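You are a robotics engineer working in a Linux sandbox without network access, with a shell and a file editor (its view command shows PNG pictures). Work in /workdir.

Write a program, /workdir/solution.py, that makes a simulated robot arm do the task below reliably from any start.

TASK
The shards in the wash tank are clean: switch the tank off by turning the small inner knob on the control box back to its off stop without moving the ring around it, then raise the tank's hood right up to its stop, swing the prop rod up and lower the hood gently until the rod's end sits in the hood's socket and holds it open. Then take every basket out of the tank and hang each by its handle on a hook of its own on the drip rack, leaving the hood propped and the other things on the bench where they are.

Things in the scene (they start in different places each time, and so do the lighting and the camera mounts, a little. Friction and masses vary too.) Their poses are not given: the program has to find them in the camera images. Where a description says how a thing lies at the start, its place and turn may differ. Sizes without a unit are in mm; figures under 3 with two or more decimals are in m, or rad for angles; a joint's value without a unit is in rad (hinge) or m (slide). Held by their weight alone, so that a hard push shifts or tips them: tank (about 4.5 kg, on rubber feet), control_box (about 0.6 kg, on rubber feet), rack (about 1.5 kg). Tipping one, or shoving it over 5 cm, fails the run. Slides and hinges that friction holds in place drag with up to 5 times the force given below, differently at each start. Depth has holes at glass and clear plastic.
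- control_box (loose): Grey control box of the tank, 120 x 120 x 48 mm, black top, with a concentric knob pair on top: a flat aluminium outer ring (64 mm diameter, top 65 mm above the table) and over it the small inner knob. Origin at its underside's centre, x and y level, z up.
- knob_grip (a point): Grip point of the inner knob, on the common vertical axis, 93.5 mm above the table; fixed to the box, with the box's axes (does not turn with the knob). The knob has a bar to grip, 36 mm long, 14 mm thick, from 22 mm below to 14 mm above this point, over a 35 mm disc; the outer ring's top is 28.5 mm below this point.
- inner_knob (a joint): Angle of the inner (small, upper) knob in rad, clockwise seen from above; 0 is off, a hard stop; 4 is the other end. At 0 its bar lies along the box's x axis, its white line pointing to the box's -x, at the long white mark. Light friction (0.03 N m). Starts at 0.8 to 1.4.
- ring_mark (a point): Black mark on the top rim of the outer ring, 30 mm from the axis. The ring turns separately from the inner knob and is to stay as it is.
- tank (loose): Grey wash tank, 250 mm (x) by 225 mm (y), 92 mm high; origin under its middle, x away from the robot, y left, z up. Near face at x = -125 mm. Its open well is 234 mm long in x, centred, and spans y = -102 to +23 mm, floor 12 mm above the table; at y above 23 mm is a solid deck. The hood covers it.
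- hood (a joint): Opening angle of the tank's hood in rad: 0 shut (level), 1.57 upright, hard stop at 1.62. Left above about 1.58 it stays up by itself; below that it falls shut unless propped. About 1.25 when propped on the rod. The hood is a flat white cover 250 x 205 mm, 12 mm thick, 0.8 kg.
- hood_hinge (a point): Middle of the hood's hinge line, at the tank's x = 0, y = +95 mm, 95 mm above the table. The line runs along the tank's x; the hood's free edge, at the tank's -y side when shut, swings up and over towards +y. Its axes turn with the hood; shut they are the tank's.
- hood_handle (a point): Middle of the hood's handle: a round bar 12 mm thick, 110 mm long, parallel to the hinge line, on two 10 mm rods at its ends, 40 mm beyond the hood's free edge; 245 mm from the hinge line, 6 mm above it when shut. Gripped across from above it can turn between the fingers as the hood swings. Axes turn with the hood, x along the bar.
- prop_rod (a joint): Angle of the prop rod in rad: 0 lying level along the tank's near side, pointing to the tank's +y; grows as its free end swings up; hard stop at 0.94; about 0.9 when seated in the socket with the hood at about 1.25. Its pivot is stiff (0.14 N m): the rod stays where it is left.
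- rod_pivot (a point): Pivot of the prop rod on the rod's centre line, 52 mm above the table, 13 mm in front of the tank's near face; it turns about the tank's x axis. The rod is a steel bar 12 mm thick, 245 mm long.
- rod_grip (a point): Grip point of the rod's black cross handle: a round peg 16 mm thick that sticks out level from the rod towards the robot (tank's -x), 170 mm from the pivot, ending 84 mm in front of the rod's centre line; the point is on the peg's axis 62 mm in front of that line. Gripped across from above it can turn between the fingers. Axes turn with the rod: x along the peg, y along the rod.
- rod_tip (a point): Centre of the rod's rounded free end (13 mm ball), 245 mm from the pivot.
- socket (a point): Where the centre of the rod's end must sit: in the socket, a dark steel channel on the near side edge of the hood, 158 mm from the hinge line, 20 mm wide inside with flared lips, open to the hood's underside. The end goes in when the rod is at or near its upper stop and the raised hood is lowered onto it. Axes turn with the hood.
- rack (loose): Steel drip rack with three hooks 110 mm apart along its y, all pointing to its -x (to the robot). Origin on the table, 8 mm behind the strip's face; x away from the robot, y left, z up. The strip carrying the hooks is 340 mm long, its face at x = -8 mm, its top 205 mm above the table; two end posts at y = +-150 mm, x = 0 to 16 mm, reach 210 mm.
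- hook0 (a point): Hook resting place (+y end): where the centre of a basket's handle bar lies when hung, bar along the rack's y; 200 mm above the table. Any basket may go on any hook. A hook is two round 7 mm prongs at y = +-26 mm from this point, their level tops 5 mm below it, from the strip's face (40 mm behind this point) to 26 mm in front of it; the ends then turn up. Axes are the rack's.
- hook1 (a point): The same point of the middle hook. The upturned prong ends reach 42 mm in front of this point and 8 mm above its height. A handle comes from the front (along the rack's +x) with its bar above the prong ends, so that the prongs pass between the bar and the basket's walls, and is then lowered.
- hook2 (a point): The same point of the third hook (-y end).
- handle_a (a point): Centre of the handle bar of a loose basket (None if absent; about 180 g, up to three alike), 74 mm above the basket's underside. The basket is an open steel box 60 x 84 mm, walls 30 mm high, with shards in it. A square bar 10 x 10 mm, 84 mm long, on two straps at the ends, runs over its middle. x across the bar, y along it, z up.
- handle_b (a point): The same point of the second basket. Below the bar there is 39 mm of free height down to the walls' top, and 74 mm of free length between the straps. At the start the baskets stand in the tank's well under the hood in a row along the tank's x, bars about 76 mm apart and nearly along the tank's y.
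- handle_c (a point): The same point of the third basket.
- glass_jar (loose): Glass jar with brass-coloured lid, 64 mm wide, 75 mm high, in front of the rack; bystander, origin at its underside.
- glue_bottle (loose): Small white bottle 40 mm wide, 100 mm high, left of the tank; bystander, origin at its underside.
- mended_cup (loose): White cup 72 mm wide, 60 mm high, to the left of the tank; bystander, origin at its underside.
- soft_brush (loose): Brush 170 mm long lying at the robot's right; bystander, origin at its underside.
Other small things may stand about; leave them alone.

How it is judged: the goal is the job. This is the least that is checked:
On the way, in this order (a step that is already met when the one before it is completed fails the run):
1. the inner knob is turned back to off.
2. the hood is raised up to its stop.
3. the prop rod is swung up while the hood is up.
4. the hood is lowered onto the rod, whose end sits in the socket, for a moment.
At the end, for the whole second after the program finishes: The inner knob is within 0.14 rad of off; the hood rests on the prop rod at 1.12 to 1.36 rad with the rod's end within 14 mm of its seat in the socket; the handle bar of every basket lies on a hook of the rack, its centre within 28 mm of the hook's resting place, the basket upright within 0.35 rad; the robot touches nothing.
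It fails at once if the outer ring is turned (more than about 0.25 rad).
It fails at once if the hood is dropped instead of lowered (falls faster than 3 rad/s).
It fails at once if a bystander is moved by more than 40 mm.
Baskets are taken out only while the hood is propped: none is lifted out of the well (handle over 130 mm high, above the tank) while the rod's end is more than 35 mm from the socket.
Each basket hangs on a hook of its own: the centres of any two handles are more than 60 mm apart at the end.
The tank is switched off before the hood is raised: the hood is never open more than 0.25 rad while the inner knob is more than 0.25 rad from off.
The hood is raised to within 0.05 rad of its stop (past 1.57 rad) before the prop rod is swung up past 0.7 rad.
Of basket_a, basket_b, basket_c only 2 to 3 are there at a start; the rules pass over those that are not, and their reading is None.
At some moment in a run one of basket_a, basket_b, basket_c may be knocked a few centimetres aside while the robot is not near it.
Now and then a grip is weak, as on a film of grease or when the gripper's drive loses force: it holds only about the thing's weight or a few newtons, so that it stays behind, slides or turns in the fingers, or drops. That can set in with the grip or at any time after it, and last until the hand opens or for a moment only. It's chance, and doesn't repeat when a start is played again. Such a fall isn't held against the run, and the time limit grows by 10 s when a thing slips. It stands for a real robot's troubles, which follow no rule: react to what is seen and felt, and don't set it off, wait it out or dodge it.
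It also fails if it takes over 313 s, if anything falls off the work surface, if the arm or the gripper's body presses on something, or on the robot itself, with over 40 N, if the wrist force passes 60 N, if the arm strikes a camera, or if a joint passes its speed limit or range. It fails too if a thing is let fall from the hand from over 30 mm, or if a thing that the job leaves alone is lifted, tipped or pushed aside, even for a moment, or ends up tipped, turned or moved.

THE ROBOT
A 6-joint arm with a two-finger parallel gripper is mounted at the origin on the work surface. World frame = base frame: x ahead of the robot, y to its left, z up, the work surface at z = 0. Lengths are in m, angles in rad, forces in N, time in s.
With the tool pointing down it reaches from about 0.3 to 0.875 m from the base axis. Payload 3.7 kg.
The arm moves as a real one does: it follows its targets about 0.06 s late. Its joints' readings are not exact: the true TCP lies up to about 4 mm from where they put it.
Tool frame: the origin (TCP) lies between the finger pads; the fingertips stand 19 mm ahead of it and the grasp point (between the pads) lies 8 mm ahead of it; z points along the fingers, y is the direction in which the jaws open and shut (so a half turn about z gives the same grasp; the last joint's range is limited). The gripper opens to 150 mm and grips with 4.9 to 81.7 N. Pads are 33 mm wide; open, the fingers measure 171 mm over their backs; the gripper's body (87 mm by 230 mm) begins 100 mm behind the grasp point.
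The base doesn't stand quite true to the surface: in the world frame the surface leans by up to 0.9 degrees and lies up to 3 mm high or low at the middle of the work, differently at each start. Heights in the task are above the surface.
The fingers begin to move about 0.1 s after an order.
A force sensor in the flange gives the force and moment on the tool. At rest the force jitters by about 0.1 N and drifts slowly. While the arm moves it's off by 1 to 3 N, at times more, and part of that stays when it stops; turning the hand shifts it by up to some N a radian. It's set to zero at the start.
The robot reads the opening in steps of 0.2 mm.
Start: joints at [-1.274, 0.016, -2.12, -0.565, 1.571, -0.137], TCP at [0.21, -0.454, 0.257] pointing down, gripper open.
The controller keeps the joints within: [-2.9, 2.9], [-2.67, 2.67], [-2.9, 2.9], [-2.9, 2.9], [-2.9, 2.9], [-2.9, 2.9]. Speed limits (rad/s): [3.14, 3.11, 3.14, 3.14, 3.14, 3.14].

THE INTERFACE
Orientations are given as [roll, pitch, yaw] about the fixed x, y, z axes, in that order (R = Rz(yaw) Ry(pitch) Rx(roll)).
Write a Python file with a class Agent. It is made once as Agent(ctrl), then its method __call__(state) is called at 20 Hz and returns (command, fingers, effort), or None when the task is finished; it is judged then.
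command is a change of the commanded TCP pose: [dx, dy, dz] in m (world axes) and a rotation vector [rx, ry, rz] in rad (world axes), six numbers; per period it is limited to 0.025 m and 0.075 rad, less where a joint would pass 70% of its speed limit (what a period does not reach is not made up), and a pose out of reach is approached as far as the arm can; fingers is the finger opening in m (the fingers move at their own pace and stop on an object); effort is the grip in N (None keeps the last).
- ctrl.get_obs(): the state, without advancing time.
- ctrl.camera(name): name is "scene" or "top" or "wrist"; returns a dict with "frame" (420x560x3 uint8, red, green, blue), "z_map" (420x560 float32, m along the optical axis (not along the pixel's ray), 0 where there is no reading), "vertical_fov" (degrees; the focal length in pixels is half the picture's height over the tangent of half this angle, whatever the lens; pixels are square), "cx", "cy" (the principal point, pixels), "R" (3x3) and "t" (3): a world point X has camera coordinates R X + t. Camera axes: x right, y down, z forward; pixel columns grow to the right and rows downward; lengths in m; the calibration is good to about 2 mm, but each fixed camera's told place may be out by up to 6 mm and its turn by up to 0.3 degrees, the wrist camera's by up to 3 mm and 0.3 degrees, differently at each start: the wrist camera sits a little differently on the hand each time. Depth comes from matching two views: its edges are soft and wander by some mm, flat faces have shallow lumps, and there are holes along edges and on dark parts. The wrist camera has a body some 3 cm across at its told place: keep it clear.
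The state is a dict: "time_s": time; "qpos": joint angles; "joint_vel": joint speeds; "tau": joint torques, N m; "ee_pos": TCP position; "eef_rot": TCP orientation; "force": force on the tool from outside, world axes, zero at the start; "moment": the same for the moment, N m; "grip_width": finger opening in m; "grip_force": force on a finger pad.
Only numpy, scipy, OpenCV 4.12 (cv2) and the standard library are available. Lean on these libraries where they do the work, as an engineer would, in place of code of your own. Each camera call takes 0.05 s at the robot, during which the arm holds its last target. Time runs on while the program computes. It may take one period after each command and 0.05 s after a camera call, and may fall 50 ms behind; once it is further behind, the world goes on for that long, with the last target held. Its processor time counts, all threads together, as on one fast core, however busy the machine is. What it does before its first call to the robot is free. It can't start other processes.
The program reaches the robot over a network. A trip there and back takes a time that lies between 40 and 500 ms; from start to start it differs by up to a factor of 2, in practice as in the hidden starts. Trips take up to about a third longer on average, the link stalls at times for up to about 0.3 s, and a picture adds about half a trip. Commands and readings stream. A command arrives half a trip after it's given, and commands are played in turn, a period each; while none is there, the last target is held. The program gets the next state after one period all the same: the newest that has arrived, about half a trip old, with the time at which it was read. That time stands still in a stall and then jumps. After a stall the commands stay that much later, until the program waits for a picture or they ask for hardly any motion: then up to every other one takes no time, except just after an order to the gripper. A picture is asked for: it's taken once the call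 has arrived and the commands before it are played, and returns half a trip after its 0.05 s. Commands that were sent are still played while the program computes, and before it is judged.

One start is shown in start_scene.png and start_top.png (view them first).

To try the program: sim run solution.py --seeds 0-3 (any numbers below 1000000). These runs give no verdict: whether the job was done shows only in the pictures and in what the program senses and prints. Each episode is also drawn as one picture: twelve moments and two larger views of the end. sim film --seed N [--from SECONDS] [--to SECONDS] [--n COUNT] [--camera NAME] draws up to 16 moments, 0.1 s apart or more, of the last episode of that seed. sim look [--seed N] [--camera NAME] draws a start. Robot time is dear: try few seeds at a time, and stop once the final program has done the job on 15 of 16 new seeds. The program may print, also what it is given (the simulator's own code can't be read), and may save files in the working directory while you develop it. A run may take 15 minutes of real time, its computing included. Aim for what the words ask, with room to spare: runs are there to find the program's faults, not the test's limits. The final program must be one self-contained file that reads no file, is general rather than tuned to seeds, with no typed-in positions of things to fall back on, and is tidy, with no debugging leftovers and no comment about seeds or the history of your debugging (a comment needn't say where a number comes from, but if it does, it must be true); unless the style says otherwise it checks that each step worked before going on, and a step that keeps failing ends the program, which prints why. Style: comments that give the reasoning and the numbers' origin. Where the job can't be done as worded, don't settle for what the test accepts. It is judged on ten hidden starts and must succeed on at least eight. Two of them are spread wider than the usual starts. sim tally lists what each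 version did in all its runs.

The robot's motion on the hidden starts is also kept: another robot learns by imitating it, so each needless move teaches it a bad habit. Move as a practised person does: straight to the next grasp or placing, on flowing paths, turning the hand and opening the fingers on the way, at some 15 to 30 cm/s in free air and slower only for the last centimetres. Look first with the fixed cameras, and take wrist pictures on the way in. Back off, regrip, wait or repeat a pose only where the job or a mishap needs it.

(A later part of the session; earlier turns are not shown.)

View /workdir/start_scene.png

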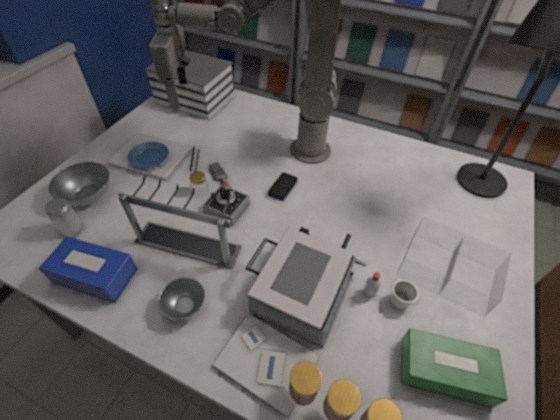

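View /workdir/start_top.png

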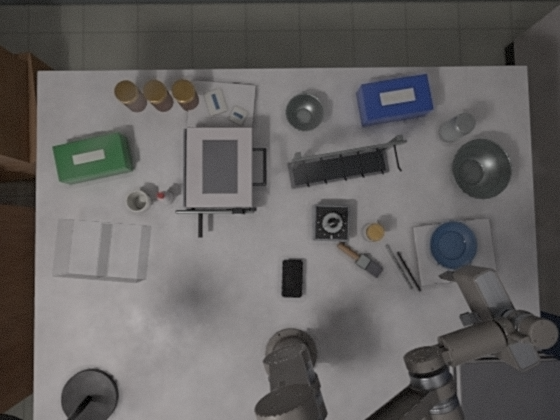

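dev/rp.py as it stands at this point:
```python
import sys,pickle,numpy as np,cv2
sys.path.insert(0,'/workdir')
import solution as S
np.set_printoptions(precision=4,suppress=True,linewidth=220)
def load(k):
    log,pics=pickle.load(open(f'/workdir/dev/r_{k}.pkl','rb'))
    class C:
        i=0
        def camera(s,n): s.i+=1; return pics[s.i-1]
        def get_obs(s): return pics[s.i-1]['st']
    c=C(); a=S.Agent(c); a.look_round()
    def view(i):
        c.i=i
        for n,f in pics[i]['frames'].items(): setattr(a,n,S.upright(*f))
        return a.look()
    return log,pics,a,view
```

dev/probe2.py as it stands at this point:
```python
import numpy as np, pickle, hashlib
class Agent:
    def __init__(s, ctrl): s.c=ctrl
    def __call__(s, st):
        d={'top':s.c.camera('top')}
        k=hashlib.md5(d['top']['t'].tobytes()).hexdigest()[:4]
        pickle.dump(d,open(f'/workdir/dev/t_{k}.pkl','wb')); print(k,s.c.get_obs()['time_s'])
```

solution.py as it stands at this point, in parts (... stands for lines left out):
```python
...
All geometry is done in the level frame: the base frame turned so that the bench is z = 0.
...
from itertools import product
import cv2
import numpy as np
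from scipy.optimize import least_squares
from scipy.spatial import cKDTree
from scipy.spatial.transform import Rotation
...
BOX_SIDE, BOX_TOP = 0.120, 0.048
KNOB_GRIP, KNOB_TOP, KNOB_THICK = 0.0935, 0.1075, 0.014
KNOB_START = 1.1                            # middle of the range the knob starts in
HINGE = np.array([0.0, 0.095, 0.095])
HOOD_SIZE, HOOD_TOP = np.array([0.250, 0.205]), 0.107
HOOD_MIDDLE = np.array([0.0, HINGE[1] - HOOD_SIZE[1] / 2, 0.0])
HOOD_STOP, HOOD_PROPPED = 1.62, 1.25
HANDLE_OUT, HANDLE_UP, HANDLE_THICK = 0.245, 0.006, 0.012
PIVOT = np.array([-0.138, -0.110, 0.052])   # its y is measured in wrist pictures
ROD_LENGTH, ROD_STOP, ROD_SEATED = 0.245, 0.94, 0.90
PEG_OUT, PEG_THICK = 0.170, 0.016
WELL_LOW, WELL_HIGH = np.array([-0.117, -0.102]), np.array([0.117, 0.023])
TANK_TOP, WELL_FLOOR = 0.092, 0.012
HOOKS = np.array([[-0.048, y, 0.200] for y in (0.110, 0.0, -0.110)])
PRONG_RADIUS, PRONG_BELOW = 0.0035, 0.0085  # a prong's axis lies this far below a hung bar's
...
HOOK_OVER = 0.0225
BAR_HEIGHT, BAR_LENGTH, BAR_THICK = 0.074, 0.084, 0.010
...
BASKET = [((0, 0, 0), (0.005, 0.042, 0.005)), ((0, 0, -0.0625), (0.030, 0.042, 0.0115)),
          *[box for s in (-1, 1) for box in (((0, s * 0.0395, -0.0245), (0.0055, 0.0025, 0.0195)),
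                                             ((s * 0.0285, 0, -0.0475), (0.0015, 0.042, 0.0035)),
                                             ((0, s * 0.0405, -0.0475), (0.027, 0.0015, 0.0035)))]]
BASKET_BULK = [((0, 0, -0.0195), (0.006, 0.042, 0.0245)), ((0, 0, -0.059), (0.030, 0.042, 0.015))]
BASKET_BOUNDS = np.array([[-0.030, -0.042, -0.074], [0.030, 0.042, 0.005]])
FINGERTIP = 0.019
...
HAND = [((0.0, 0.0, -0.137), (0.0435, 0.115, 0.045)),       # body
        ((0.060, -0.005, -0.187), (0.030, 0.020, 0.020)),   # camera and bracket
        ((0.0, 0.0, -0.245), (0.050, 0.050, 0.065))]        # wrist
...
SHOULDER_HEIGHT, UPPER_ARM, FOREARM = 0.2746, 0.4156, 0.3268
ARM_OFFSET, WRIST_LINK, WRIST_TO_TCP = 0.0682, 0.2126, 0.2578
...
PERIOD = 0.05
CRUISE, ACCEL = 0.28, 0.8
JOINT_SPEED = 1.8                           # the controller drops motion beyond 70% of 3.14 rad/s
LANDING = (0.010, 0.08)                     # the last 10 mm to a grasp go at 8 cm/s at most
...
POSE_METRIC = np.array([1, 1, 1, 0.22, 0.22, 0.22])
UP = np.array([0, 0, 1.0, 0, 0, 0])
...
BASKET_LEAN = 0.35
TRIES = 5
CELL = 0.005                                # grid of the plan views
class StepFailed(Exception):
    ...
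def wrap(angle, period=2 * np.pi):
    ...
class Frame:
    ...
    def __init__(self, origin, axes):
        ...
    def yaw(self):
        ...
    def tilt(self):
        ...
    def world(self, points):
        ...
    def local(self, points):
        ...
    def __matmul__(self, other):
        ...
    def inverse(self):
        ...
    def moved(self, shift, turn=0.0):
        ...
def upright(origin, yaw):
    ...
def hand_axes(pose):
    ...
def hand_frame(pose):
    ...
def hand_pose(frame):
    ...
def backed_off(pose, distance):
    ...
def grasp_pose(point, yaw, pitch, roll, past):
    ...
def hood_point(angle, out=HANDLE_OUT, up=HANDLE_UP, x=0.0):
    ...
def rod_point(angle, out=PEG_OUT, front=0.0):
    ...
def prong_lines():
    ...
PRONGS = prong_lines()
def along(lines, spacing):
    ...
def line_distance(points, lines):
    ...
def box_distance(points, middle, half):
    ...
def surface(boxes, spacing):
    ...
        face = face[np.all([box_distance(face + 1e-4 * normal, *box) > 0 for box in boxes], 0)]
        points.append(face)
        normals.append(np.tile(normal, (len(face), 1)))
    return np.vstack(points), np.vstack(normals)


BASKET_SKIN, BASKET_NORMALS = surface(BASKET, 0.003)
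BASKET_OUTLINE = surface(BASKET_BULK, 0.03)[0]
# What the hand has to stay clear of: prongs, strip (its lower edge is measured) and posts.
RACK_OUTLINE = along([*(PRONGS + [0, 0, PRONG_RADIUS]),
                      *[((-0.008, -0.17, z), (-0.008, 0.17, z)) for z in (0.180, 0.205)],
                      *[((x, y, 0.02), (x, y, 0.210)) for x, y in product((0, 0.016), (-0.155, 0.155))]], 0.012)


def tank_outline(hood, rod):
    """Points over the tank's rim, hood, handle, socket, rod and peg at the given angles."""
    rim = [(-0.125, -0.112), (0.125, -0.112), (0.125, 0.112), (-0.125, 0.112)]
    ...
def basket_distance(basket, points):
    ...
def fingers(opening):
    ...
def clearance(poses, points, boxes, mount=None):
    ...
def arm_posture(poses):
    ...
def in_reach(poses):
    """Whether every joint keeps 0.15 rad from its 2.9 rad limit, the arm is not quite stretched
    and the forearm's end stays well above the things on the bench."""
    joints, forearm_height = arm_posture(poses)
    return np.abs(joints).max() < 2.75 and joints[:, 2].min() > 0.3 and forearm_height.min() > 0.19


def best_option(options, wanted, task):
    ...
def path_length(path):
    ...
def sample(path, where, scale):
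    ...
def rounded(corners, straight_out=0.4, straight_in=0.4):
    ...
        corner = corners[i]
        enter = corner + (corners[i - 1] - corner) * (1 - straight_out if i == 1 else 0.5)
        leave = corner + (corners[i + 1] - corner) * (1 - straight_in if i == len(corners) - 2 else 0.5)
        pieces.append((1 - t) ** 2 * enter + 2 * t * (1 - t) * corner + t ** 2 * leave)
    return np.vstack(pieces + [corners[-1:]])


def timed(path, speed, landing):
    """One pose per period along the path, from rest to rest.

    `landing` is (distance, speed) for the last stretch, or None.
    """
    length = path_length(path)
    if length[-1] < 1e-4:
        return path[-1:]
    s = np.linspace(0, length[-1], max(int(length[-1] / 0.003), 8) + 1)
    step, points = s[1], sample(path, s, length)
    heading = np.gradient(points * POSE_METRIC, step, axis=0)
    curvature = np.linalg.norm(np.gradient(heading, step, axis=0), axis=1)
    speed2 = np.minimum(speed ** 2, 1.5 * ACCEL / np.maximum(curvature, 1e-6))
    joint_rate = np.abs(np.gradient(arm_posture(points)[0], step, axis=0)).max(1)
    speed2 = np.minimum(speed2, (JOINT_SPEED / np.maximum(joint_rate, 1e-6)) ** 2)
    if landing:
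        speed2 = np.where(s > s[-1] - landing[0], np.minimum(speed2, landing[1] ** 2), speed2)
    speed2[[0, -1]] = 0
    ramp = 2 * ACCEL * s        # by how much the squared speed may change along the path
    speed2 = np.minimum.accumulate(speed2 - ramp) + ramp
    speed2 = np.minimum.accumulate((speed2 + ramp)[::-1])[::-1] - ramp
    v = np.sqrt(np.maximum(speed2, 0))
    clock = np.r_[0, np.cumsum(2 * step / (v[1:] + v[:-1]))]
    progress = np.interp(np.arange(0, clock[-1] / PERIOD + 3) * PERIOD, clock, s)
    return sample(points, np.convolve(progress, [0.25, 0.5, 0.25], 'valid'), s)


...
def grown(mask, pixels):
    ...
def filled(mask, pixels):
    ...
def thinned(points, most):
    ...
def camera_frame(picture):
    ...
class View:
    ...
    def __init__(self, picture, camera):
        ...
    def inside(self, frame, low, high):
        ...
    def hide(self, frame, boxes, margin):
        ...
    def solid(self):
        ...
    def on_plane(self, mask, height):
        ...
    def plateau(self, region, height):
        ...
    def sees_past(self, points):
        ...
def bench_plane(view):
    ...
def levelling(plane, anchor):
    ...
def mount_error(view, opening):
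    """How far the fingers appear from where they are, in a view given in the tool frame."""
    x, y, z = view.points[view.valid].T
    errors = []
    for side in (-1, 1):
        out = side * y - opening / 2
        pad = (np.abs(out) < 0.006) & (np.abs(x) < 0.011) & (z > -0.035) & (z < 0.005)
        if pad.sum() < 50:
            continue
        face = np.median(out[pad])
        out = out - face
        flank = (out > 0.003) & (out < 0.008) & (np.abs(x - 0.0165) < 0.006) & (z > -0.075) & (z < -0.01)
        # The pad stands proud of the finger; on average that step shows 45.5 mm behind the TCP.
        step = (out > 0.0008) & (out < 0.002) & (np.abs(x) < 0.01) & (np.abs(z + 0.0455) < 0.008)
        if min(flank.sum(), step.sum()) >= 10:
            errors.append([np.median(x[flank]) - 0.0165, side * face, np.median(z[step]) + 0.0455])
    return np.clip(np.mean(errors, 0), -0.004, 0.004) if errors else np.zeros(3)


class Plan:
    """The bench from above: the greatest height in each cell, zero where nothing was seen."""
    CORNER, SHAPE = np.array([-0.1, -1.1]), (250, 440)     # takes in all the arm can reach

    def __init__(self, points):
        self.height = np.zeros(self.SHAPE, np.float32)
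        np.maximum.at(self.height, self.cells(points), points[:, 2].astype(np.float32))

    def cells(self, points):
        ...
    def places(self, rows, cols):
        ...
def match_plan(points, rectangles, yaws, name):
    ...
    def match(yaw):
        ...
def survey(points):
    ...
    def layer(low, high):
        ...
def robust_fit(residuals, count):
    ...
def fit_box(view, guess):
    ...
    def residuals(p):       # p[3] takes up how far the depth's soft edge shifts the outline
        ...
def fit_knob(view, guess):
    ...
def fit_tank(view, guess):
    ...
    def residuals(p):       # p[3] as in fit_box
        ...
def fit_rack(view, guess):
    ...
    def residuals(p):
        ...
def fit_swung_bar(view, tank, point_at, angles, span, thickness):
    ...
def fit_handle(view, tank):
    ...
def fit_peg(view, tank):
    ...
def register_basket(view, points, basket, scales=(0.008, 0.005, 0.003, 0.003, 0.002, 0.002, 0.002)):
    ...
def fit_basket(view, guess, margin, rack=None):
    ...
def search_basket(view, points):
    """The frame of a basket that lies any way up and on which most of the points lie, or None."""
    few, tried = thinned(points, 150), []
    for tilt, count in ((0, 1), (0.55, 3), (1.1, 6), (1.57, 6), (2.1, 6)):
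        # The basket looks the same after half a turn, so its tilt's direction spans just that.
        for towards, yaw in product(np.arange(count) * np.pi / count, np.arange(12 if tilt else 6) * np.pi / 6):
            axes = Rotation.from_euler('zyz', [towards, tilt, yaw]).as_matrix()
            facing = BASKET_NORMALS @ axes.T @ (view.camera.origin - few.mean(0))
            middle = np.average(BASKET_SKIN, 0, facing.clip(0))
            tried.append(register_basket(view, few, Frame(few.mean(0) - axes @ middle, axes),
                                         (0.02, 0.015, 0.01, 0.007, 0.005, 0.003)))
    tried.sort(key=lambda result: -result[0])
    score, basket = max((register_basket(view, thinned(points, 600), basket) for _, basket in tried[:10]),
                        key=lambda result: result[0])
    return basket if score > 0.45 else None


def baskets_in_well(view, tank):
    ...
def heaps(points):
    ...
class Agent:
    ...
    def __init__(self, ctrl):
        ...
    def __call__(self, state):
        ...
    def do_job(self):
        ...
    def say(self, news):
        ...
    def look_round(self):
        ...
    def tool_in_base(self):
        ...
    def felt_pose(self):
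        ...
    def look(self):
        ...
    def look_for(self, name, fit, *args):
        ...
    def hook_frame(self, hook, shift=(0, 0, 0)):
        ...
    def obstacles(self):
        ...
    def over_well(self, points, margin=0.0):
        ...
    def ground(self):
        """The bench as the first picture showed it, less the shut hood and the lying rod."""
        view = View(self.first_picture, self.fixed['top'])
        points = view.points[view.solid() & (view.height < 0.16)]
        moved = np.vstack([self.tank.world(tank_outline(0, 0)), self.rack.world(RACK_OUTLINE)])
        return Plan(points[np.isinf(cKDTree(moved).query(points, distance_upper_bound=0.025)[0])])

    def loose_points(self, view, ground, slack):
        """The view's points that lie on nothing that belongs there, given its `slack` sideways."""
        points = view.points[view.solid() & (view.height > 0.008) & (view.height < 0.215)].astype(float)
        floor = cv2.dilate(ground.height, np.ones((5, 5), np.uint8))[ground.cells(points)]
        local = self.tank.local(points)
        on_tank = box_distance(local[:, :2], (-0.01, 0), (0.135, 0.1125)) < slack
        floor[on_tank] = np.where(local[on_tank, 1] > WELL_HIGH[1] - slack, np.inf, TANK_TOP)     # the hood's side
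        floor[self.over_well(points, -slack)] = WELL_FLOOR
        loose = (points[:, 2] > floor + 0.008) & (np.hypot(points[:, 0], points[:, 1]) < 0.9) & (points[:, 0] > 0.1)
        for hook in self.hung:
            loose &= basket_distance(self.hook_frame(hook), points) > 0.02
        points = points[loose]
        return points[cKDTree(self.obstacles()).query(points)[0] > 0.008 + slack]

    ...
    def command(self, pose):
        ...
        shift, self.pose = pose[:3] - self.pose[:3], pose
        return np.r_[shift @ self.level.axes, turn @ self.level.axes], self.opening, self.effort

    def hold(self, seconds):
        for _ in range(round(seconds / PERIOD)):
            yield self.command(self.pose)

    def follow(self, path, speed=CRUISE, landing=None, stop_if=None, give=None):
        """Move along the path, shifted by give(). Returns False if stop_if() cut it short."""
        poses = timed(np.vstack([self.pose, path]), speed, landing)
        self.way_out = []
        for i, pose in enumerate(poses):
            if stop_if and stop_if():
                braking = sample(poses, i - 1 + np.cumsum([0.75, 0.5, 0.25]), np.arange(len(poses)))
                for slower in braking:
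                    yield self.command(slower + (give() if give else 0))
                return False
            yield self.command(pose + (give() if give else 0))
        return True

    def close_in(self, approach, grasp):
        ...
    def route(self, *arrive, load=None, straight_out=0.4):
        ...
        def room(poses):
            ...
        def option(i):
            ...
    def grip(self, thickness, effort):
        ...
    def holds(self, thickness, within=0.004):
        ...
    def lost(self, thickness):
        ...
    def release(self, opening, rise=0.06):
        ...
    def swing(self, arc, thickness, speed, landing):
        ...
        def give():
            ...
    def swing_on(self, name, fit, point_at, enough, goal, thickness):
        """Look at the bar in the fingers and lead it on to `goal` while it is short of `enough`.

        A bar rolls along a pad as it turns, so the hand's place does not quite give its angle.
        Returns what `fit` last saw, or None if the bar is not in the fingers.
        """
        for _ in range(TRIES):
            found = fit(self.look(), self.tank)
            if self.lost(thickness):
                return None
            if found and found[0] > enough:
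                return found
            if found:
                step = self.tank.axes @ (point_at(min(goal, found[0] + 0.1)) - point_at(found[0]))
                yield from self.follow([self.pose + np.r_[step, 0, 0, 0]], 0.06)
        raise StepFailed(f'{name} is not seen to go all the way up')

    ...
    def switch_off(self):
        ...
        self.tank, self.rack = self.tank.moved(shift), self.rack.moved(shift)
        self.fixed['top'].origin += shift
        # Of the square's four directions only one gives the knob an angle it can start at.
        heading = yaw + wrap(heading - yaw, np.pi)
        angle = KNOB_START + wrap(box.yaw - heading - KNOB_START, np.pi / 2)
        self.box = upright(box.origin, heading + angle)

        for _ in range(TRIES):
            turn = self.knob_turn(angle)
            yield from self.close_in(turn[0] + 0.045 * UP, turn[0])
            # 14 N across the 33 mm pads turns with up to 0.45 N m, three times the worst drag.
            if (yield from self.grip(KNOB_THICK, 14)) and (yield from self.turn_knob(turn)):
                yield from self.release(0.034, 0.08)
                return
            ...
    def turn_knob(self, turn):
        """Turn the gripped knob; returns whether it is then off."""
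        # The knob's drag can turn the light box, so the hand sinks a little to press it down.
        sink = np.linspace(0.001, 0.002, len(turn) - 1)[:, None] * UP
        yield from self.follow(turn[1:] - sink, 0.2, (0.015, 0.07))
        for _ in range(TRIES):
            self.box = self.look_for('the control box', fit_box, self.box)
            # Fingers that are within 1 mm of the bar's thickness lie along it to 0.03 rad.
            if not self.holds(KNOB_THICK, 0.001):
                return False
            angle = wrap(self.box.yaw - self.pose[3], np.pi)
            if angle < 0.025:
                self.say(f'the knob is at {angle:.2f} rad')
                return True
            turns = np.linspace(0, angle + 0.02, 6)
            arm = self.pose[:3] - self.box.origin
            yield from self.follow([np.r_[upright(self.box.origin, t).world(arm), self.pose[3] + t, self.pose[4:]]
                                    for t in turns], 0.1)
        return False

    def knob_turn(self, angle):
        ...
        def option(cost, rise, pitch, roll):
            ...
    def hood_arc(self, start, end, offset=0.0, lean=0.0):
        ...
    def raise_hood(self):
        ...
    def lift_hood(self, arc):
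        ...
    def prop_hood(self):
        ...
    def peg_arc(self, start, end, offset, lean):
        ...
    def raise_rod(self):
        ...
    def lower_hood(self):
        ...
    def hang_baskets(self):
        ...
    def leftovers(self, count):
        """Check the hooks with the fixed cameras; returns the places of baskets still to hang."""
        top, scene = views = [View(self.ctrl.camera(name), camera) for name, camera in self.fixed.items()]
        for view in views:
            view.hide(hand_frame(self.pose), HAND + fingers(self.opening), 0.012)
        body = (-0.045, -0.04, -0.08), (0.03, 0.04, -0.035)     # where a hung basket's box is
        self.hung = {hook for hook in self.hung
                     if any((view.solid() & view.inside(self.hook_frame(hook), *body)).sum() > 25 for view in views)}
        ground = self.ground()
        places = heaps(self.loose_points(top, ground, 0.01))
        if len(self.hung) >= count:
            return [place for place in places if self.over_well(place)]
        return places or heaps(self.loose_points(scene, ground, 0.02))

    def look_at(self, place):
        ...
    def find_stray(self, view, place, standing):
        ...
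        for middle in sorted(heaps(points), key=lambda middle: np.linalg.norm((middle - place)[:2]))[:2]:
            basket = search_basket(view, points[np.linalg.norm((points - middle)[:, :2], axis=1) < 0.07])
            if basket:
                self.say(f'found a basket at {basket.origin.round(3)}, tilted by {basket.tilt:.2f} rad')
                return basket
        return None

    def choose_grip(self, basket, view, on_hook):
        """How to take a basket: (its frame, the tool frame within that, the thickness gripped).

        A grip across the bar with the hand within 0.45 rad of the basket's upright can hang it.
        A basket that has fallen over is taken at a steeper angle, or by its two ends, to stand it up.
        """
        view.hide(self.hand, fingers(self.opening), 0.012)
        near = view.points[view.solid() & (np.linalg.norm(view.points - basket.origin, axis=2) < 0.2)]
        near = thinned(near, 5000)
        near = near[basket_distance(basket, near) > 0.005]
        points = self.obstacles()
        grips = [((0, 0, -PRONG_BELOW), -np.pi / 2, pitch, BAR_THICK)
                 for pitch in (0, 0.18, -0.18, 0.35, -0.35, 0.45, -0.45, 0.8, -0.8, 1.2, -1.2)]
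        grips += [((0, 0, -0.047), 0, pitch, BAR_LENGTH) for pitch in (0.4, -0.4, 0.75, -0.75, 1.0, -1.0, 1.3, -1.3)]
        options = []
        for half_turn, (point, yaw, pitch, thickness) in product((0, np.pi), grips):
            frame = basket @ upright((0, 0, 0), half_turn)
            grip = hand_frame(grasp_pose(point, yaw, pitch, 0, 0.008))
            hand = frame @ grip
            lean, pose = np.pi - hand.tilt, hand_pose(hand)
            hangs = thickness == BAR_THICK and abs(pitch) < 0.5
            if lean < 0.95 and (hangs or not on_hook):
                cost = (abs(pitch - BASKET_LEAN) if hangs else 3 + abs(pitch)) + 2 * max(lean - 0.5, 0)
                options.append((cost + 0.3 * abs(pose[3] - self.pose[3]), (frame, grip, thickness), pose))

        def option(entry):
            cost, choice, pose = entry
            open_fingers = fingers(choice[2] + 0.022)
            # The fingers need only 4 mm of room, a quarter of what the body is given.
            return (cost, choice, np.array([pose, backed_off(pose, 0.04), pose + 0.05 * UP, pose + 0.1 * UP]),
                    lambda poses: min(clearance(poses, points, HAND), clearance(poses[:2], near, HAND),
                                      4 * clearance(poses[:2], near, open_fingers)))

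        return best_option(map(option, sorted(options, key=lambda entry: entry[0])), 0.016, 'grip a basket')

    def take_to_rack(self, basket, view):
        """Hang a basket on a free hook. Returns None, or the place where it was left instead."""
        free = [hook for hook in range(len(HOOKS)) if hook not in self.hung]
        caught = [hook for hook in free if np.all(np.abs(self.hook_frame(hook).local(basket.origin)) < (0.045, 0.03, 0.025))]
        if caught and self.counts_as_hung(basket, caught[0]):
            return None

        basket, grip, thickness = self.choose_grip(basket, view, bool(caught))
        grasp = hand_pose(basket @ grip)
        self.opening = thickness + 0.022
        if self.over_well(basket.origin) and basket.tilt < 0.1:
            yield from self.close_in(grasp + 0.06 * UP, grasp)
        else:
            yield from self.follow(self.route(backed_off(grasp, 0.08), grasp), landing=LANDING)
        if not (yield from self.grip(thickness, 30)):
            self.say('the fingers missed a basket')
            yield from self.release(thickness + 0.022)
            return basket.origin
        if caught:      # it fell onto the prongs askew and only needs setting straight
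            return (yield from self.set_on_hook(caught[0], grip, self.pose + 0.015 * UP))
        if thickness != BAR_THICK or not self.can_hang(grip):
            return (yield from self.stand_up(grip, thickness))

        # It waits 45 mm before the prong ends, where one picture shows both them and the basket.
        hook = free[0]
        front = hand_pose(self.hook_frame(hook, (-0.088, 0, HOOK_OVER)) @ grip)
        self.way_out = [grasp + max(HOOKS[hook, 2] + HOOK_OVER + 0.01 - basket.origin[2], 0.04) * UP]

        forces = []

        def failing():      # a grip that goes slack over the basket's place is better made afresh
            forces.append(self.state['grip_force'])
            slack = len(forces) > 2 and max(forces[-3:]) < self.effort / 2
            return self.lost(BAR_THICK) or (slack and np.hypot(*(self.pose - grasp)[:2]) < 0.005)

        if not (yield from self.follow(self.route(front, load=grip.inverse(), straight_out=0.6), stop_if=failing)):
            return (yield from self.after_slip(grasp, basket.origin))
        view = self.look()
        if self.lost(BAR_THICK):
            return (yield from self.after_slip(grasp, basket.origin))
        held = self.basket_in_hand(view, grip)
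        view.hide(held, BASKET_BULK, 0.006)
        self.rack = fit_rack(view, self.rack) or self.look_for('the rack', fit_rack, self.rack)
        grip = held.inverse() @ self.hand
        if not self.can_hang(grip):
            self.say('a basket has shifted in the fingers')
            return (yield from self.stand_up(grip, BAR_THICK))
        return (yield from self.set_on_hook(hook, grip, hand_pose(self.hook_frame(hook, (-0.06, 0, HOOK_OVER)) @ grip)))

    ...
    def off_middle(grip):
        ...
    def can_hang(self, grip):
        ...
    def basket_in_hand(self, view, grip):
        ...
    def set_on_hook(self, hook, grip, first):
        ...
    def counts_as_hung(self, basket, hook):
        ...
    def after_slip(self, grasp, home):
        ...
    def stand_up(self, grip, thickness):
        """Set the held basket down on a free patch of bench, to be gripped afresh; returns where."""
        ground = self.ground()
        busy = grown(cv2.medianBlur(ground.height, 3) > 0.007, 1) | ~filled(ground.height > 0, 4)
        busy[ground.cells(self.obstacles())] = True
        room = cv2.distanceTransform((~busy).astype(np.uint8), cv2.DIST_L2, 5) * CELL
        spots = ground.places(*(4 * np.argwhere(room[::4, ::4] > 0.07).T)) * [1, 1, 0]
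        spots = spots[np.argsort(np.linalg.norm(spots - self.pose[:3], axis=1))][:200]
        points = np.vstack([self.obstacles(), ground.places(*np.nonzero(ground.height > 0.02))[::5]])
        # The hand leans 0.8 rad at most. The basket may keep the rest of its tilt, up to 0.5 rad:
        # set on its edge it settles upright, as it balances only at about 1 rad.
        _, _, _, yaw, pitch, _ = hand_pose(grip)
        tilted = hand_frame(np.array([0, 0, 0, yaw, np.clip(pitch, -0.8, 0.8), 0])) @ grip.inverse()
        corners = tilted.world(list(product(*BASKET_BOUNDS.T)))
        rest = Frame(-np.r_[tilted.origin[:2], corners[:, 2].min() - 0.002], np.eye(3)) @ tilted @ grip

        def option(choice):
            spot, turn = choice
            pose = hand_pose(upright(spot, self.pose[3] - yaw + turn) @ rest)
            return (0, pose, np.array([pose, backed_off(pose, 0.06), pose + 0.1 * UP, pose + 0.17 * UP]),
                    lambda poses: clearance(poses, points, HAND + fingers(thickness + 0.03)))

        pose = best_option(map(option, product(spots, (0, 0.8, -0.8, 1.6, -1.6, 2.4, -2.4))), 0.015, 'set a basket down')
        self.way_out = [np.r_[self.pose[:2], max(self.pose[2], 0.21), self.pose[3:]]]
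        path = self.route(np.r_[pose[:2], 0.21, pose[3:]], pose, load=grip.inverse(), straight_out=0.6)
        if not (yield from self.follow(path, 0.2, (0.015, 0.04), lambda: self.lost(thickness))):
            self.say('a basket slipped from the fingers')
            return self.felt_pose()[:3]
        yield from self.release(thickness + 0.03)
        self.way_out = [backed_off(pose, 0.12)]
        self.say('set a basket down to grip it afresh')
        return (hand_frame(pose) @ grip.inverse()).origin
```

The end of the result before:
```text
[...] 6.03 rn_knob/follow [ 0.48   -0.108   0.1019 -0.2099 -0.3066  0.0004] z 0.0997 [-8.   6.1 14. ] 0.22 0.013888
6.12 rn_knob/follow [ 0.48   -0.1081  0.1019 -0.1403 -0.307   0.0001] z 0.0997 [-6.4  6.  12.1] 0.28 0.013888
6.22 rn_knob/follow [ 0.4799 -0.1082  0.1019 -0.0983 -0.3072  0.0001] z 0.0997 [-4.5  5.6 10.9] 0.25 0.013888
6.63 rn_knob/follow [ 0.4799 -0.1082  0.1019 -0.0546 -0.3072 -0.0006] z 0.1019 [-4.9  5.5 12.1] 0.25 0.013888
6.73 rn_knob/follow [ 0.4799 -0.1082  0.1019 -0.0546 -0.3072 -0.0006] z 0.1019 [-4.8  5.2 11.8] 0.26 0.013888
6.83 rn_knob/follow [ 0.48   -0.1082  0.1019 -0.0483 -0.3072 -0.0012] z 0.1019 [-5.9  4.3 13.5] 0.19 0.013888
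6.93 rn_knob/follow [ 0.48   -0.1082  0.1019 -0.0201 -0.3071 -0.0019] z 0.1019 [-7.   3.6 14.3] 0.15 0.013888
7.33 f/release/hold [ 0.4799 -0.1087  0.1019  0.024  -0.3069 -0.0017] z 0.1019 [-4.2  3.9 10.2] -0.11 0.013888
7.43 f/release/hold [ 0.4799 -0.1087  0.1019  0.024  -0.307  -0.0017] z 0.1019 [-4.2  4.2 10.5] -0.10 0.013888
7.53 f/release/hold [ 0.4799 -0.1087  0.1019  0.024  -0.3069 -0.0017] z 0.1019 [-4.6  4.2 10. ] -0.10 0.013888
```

```bash
cd /workdir; python3 - <<'E'
s=open('/workdir/solution.py').read()
def rep(a,b):
    global s
    assert s.count(a)==1,(s.count(a),a)
    s=s.replace(a,b)
def block(a,b,new):
    global s
    i=s.index(a); j=s.index(b,i); s=s[:i]+new+s[j:]
block("        # The knob's drag can turn the light box","        for _ in range(TRIES):\n            self.box = self.look_for('the control box'",'''        # The knob's drag can turn the light box, above all when the arm's start takes its weight
        # off its feet. Sinking 1.5 mm first presses it down with about 10 N.
        sink = 0.0015 * UP
        yield self.command(turn[0] - sink)
        yield from self.hold(0.1)
        yield from self.follow(turn - sink, 0.2, (0.015, 0.07), accel=ACCEL / 2)
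''')
rep("def timed(path, speed, landing):","def timed(path, speed, accel, landing):")
rep("1.5 * ACCEL / np.maximum(curvature","1.5 * accel / np.maximum(curvature")
rep("ramp = 2 * ACCEL * s ","ramp = 2 * accel * s ")
rep("stop_if=None, give=None):","stop_if=None, give=None, accel=ACCEL):")
rep("timed(np.vstack([self.pose, path]), speed, landing)","timed(np.vstack([self.pose, path]), speed, accel, landing)")
rep('''the greatest height in each cell, zero where nothing was seen."""''','''the greatest height in each cell, -1 where nothing was seen."""''')
rep("self.height = np.zeros(self.SHAPE, np.float32)","self.height = np.full(self.SHAPE, -1, np.float32)")
block("        points = view.points[view.solid() & (view.height < 0.16)]","    def loose_points",'''        points = view.points[view.solid() & (view.height < 0.16)]
        gone = np.vstack([self.tank.world(tank_outline(0, 0)), self.rack.world(RACK_OUTLINE)])
        points[np.isfinite(cKDTree(gone).query(points, distance_upper_bound=0.025)[0]), 2] = 0
        plan = Plan(points)
        # Wide gaps, behind the arm or at clear things, may hold anything: they count as high.
        plan.height = np.where(filled(plan.height > -1, 5), plan.height.clip(0), np.float32(0.12))
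        return plan

''')
rep('''"""The bench as the first picture showed it, less the shut hood and the lying rod."""''','''"""The bench as the first picture showed it, less the hood's handle, the rod and the hooks."""''')
rep("grown(cv2.medianBlur(ground.height, 3) > 0.007, 1) | ~filled(ground.height > 0, 4)","grown(cv2.medianBlur(ground.height, 3) > 0.007, 1)")
rep("""    tried.sort(key=lambda result: -result[0])
""","""    tried = [(score, basket) for score, basket in tried if basket.world(BASKET_OUTLINE)[:, 2].min() > -0.012]
    tried.sort(key=lambda result: -result[0])
""")
rep("""                        key=lambda result: result[0])
    return basket if score > 0.45 else None""","""                        key=lambda result: result[0], default=(0, None))
    return basket if score > 0.5 else None""")
rep("        return places or heaps(self.loose_points(scene, ground, 0.02))","""        places += heaps(self.loose_points(scene, ground, 0.02)) if all(map(self.over_well, places)) else []
        return sorted(places, key=lambda place: np.linalg.norm(place[:2] - self.pose[:2]))""")
rep("forearm_height.min() > 0.19","forearm_height.min() > 0.13")
block("    def choose_grip(","    def take_to_rack(",'''    def surroundings(self, basket, view):
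        """The view's points round a basket."""
        view.hide(self.hand, fingers(self.opening), 0.012)
        near = view.points[view.solid() & view.inside(upright(basket.origin, 0), [-0.18] * 3, [0.18] * 3)]
        near = thinned(near, 5000)
        return near[basket_distance(basket, near) > 0.005]

    def choose_grip(self, basket, near, on_hook):
        """How to take a basket: (its frame, the tool frame within that, the thickness gripped).

        A grip across the bar with the hand within 0.45 rad of the basket's upright can hang it.
        A basket that has fallen over is taken at a steeper angle, or by its two ends, to stand it up.
        """
        grips = [((0, 0, -PRONG_BELOW), -np.pi / 2, pitch, BAR_THICK)
                 for pitch in (0, 0.18, BASKET_LEAN, 0.45, 0.6, 0.8, 1.0, 1.2, 1.4, 1.6, 1.8)]
        grips += [((0, 0, -0.047), 0, pitch, BAR_LENGTH) for pitch in np.arange(0, 3, 0.15)]
        options = []
        for half_turn, sign, (point, yaw, pitch, thickness) in product((0, np.pi), (1, -1), grips):
            frame = basket @ upright((0, 0, 0), half_turn)
            grip = hand_frame(grasp_pose(point, yaw, sign * pitch, 0, 0.008))
            hand = frame @ grip
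            lean, pose = np.pi - hand.tilt, hand_pose(hand)
            hangs = thickness == BAR_THICK and pitch < 0.5
            if lean < 0.95 and (hangs or not on_hook):
                cost = abs(sign * pitch - BASKET_LEAN) if hangs else 2 + abs(pitch - 0.8)
                cost += 2 * max(lean - 0.5, 0) + 0.3 * abs(pose[3] - self.pose[3])
                options.append((cost, (frame, grip, thickness), pose))
        points = self.obstacles()

        def option(entry):
            cost, choice, pose = entry
            ways = [pose + 0.05 * UP, pose + 0.1 * UP] if self.over_well(basket.origin) else [backed_off(pose, 0.08)]
            # The fingers need only 4 mm of room, a quarter of what the body is given.
            return (cost, choice, np.array([pose, backed_off(pose, 0.04), *ways]),
                    lambda poses: min(clearance(poses, points, HAND), clearance(poses[:2], near, HAND),
                                      4 * clearance(poses[:2], near, fingers(choice[2] + 0.022))))

        return best_option(map(option, sorted(options, key=lambda entry: entry[0])), 0.016, 'grip a basket')

    def draw_out(self, grip, near):
        """Bring a gripped basket out from under the hooks, to where it can go straight up."""
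        rack, load = self.rack.world(RACK_OUTLINE), grip.inverse()

        def room(poses):    # the first poses are left out for what the basket may be leaning on
            return min(clearance(poses, rack, HAND + fingers(self.state['grip_width'])),
                       clearance(poses, rack, BASKET_BULK, load), 3 * clearance(poses[2:], near, BASKET_BULK, load))

        def option(away, rise, heading):
            risen = self.pose + rise * UP
            out = risen + away * np.array([np.cos(heading), np.sin(heading), 0, 0, 0, 0])
            path = rounded([self.pose, risen, out])
            whole = np.vstack([path, np.r_[out[:2], CARRY_HEIGHT, out[3:]]])
            length = path_length(whole)
            return 3 * away, path if away else path[:1], sample(whole, np.arange(0, length[-1], 0.012), length), room

        ways = [(0, 0.02, 0), *product((0.04, 0.08, 0.14), (0.02, 0.045, 0.07), np.arange(8) * np.pi / 4)]
        yield from self.follow(best_option((option(*way) for way in ways), 0.012, 'draw a basket out'), 0.15)

''')
rep("""        basket, grip, thickness = self.choose_grip(basket, view, bool(caught))
""","""        near = self.surroundings(basket, view)
        basket, grip, thickness = self.choose_grip(basket, near, bool(caught))
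""")
rep("""        if thickness != BAR_THICK or not self.can_hang(grip):
""","""        if box_distance(self.rack.local(basket.origin)[:2], (-0.04, 0), (0.05, 0.17)) < 0.08 and not self.over_well(basket.origin):
            yield from self.draw_out(grip, near)
        self.way_out = [np.r_[self.pose[:2], max(CARRY_HEIGHT, self.pose[2] + 0.03), self.pose[3:]]]
        if thickness != BAR_THICK or not self.can_hang(grip):
""")
rep("        self.way_out = [grasp + max(HOOKS[hook, 2] + HOOK_OVER + 0.01 - basket.origin[2], 0.04) * UP]\n","")
rep("TRIES = 5\n","CARRY_HEIGHT = 0.235                        # a little above where a bar passes over the prongs\nTRIES = 5\n")
block("        # The hand leans 0.8 rad at most.","        def option(choice):",'''        # The hand leans 0.8 rad at most. The basket may keep up to 0.55 rad of its tilt: set on its
        # edge it settles upright, as it balances only at about 1 rad. Failing that it is laid on
        # its side, where there is room for a better grip.
        yaw = np.arctan2(-grip.axes[0, 1], grip.axes[1, 1]) + np.pi     # the jaws' direction gives the yaw
        turned = upright((0, 0, 0), yaw).local(-grip.axes[:, 2])
        pitch = np.arctan2(turned[0], turned[2])
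        lean = pitch if abs(pitch) < 1.35 else pitch - np.sign(pitch) * np.pi / 2
        tilted = hand_frame(np.array([0, 0, 0, yaw, np.clip(lean, -0.8, 0.8), 0])) @ grip.inverse()
        corners = tilted.world(BASKET_CORNERS)
        rest = upright(-np.r_[corners[:, :2].mean(0), corners[:, 2].min() - 0.002], 0) @ tilted @ grip

''')
rep("BASKET_OUTLINE = surface(BASKET_BULK, 0.03)[0]\n","""BASKET_OUTLINE = surface(BASKET_BULK, 0.03)[0]
BASKET_CORNERS = np.array([np.add(middle, np.multiply(half, signs))
                           for (middle, half), signs in product(BASKET_BULK, product((-1, 1), repeat=3))])
""")
rep("""        self.way_out = [np.r_[self.pose[:2], max(self.pose[2], 0.21), self.pose[3:]]]
        path = self.route(np.r_[pose[:2], 0.21, pose[3:]]""","""        path = self.route(np.r_[pose[:2], CARRY_HEIGHT, pose[3:]]""")
rep("""        self.way_out = [backed_off(pose, 0.12)]
""","""        yield from self.follow([backed_off(pose, 0.07)])        # before the fingers narrow again
        self.way_out = [self.pose + 0.05 * UP]
""")
open('/workdir/solution.py','w').write(s)
E
python3 - <<'E'
import sys,time; sys.path.insert(0,'/workdir/dev')
from rp import *
def dry(a,g,w):
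    n=0
    try:
        while True:
            next(g); n+=1
            a.state=dict(a.state,grip_width=w if a.opening==0 else a.opening,grip_force=30)
    except StopIteration as e: print('   ticks',n,'pose',a.pose,'ret',e.value)
for k,i in (('7915',13),('aa9b',15),('5b2e',18)):
    log,pics,a,view=load(k); a.hood,a.rod=1.24,.9; v=view(i); a.opening=.032
    a.fixed['top'].origin+=(np.array(pics[4]['frames']['box'][0])-pics[3]['frames']['box'][0])*[1,1,0]
    t=time.time(); b=a.find_stray(v,a.pose[:3],[]); print(k,time.time()-t)
    if b:
        print(a.rack.local(b.origin),b.axes[:,2]); near=a.surroundings(b,v)
        try:
            f,g,th=a.choose_grip(b,near,False); print('  grasp',S.hand_pose(f@g),th,'in basket',S.hand_pose(g))
            a.pose=S.hand_pose(f@g); a.opening=0; a.state=dict(a.state,grip_width=th); dry(a,a.draw_out(g,near),th)
            a.way_out=[np.r_[a.pose[:2],.235,a.pose[3:]]]; t=time.time(); dry(a,a.stand_up(g,th),th); print('   tilt',(S.hand_frame(a.pose)@g.inverse()).tilt,time.time()-t)
        except S.StepFailed as e: print(e)
log,pics,a,view=load('5b2e'); a.hood,a.rod=1.24,.9; view(15); a.opening=.032; a.ctrl.i=16; print(a.leftovers(3))
g=a.ground(); cv2.imwrite('dev/a.png',cv2.resize(cv2.applyColorMap((g.height[::-1,::-1]*2000).clip(0,255).astype('u1'),cv2.COLORMAP_TURBO),None,fx=3,fy=3,interpolation=0))
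E
```

View /workdir/dev/a.png

```text
 35.7 s: found a basket at [ 0.354 -0.178  0.029], tilted by 1.57 rad
7915 0.6014454364776611
[-0.2354  0.1345  0.0285] [-0.1043 -0.9945 -0.0025]
  grasp [ 0.3581 -0.137   0.0382 -1.6712  0.5232  0.0084] 0.084 in basket [-0.0095  0.     -0.0415  0.     -1.05   -0.    ]
   ticks 1 pose [ 0.3581 -0.137   0.0382 -1.6712  0.5232  0.0084] ret None
 35.7 s: set a basket down to grip it afresh
   ticks 93 pose [ 0.406  -0.1003  0.092  -1.6712 -0.8    -0.    ] ret [ 0.399  -0.1697  0.0811]
   tilt 0.25000000000000067 0.16386055946350098
 36.7 s: found a basket at [ 0.606 -0.106  0.061], tilted by 1.09 rad
aa9b 0.6312284469604492
[-0.0417  0.133   0.0612] [0.8533 0.2385 0.4636]
the hand has no room to grip a basket
5b2e 0.048870086669921875
[array([0.5127, 0.0609, 0.0718]), array([0.5285, 0.2087, 0.0401]), array([0.6731, 0.2177, 0.0389])]
```

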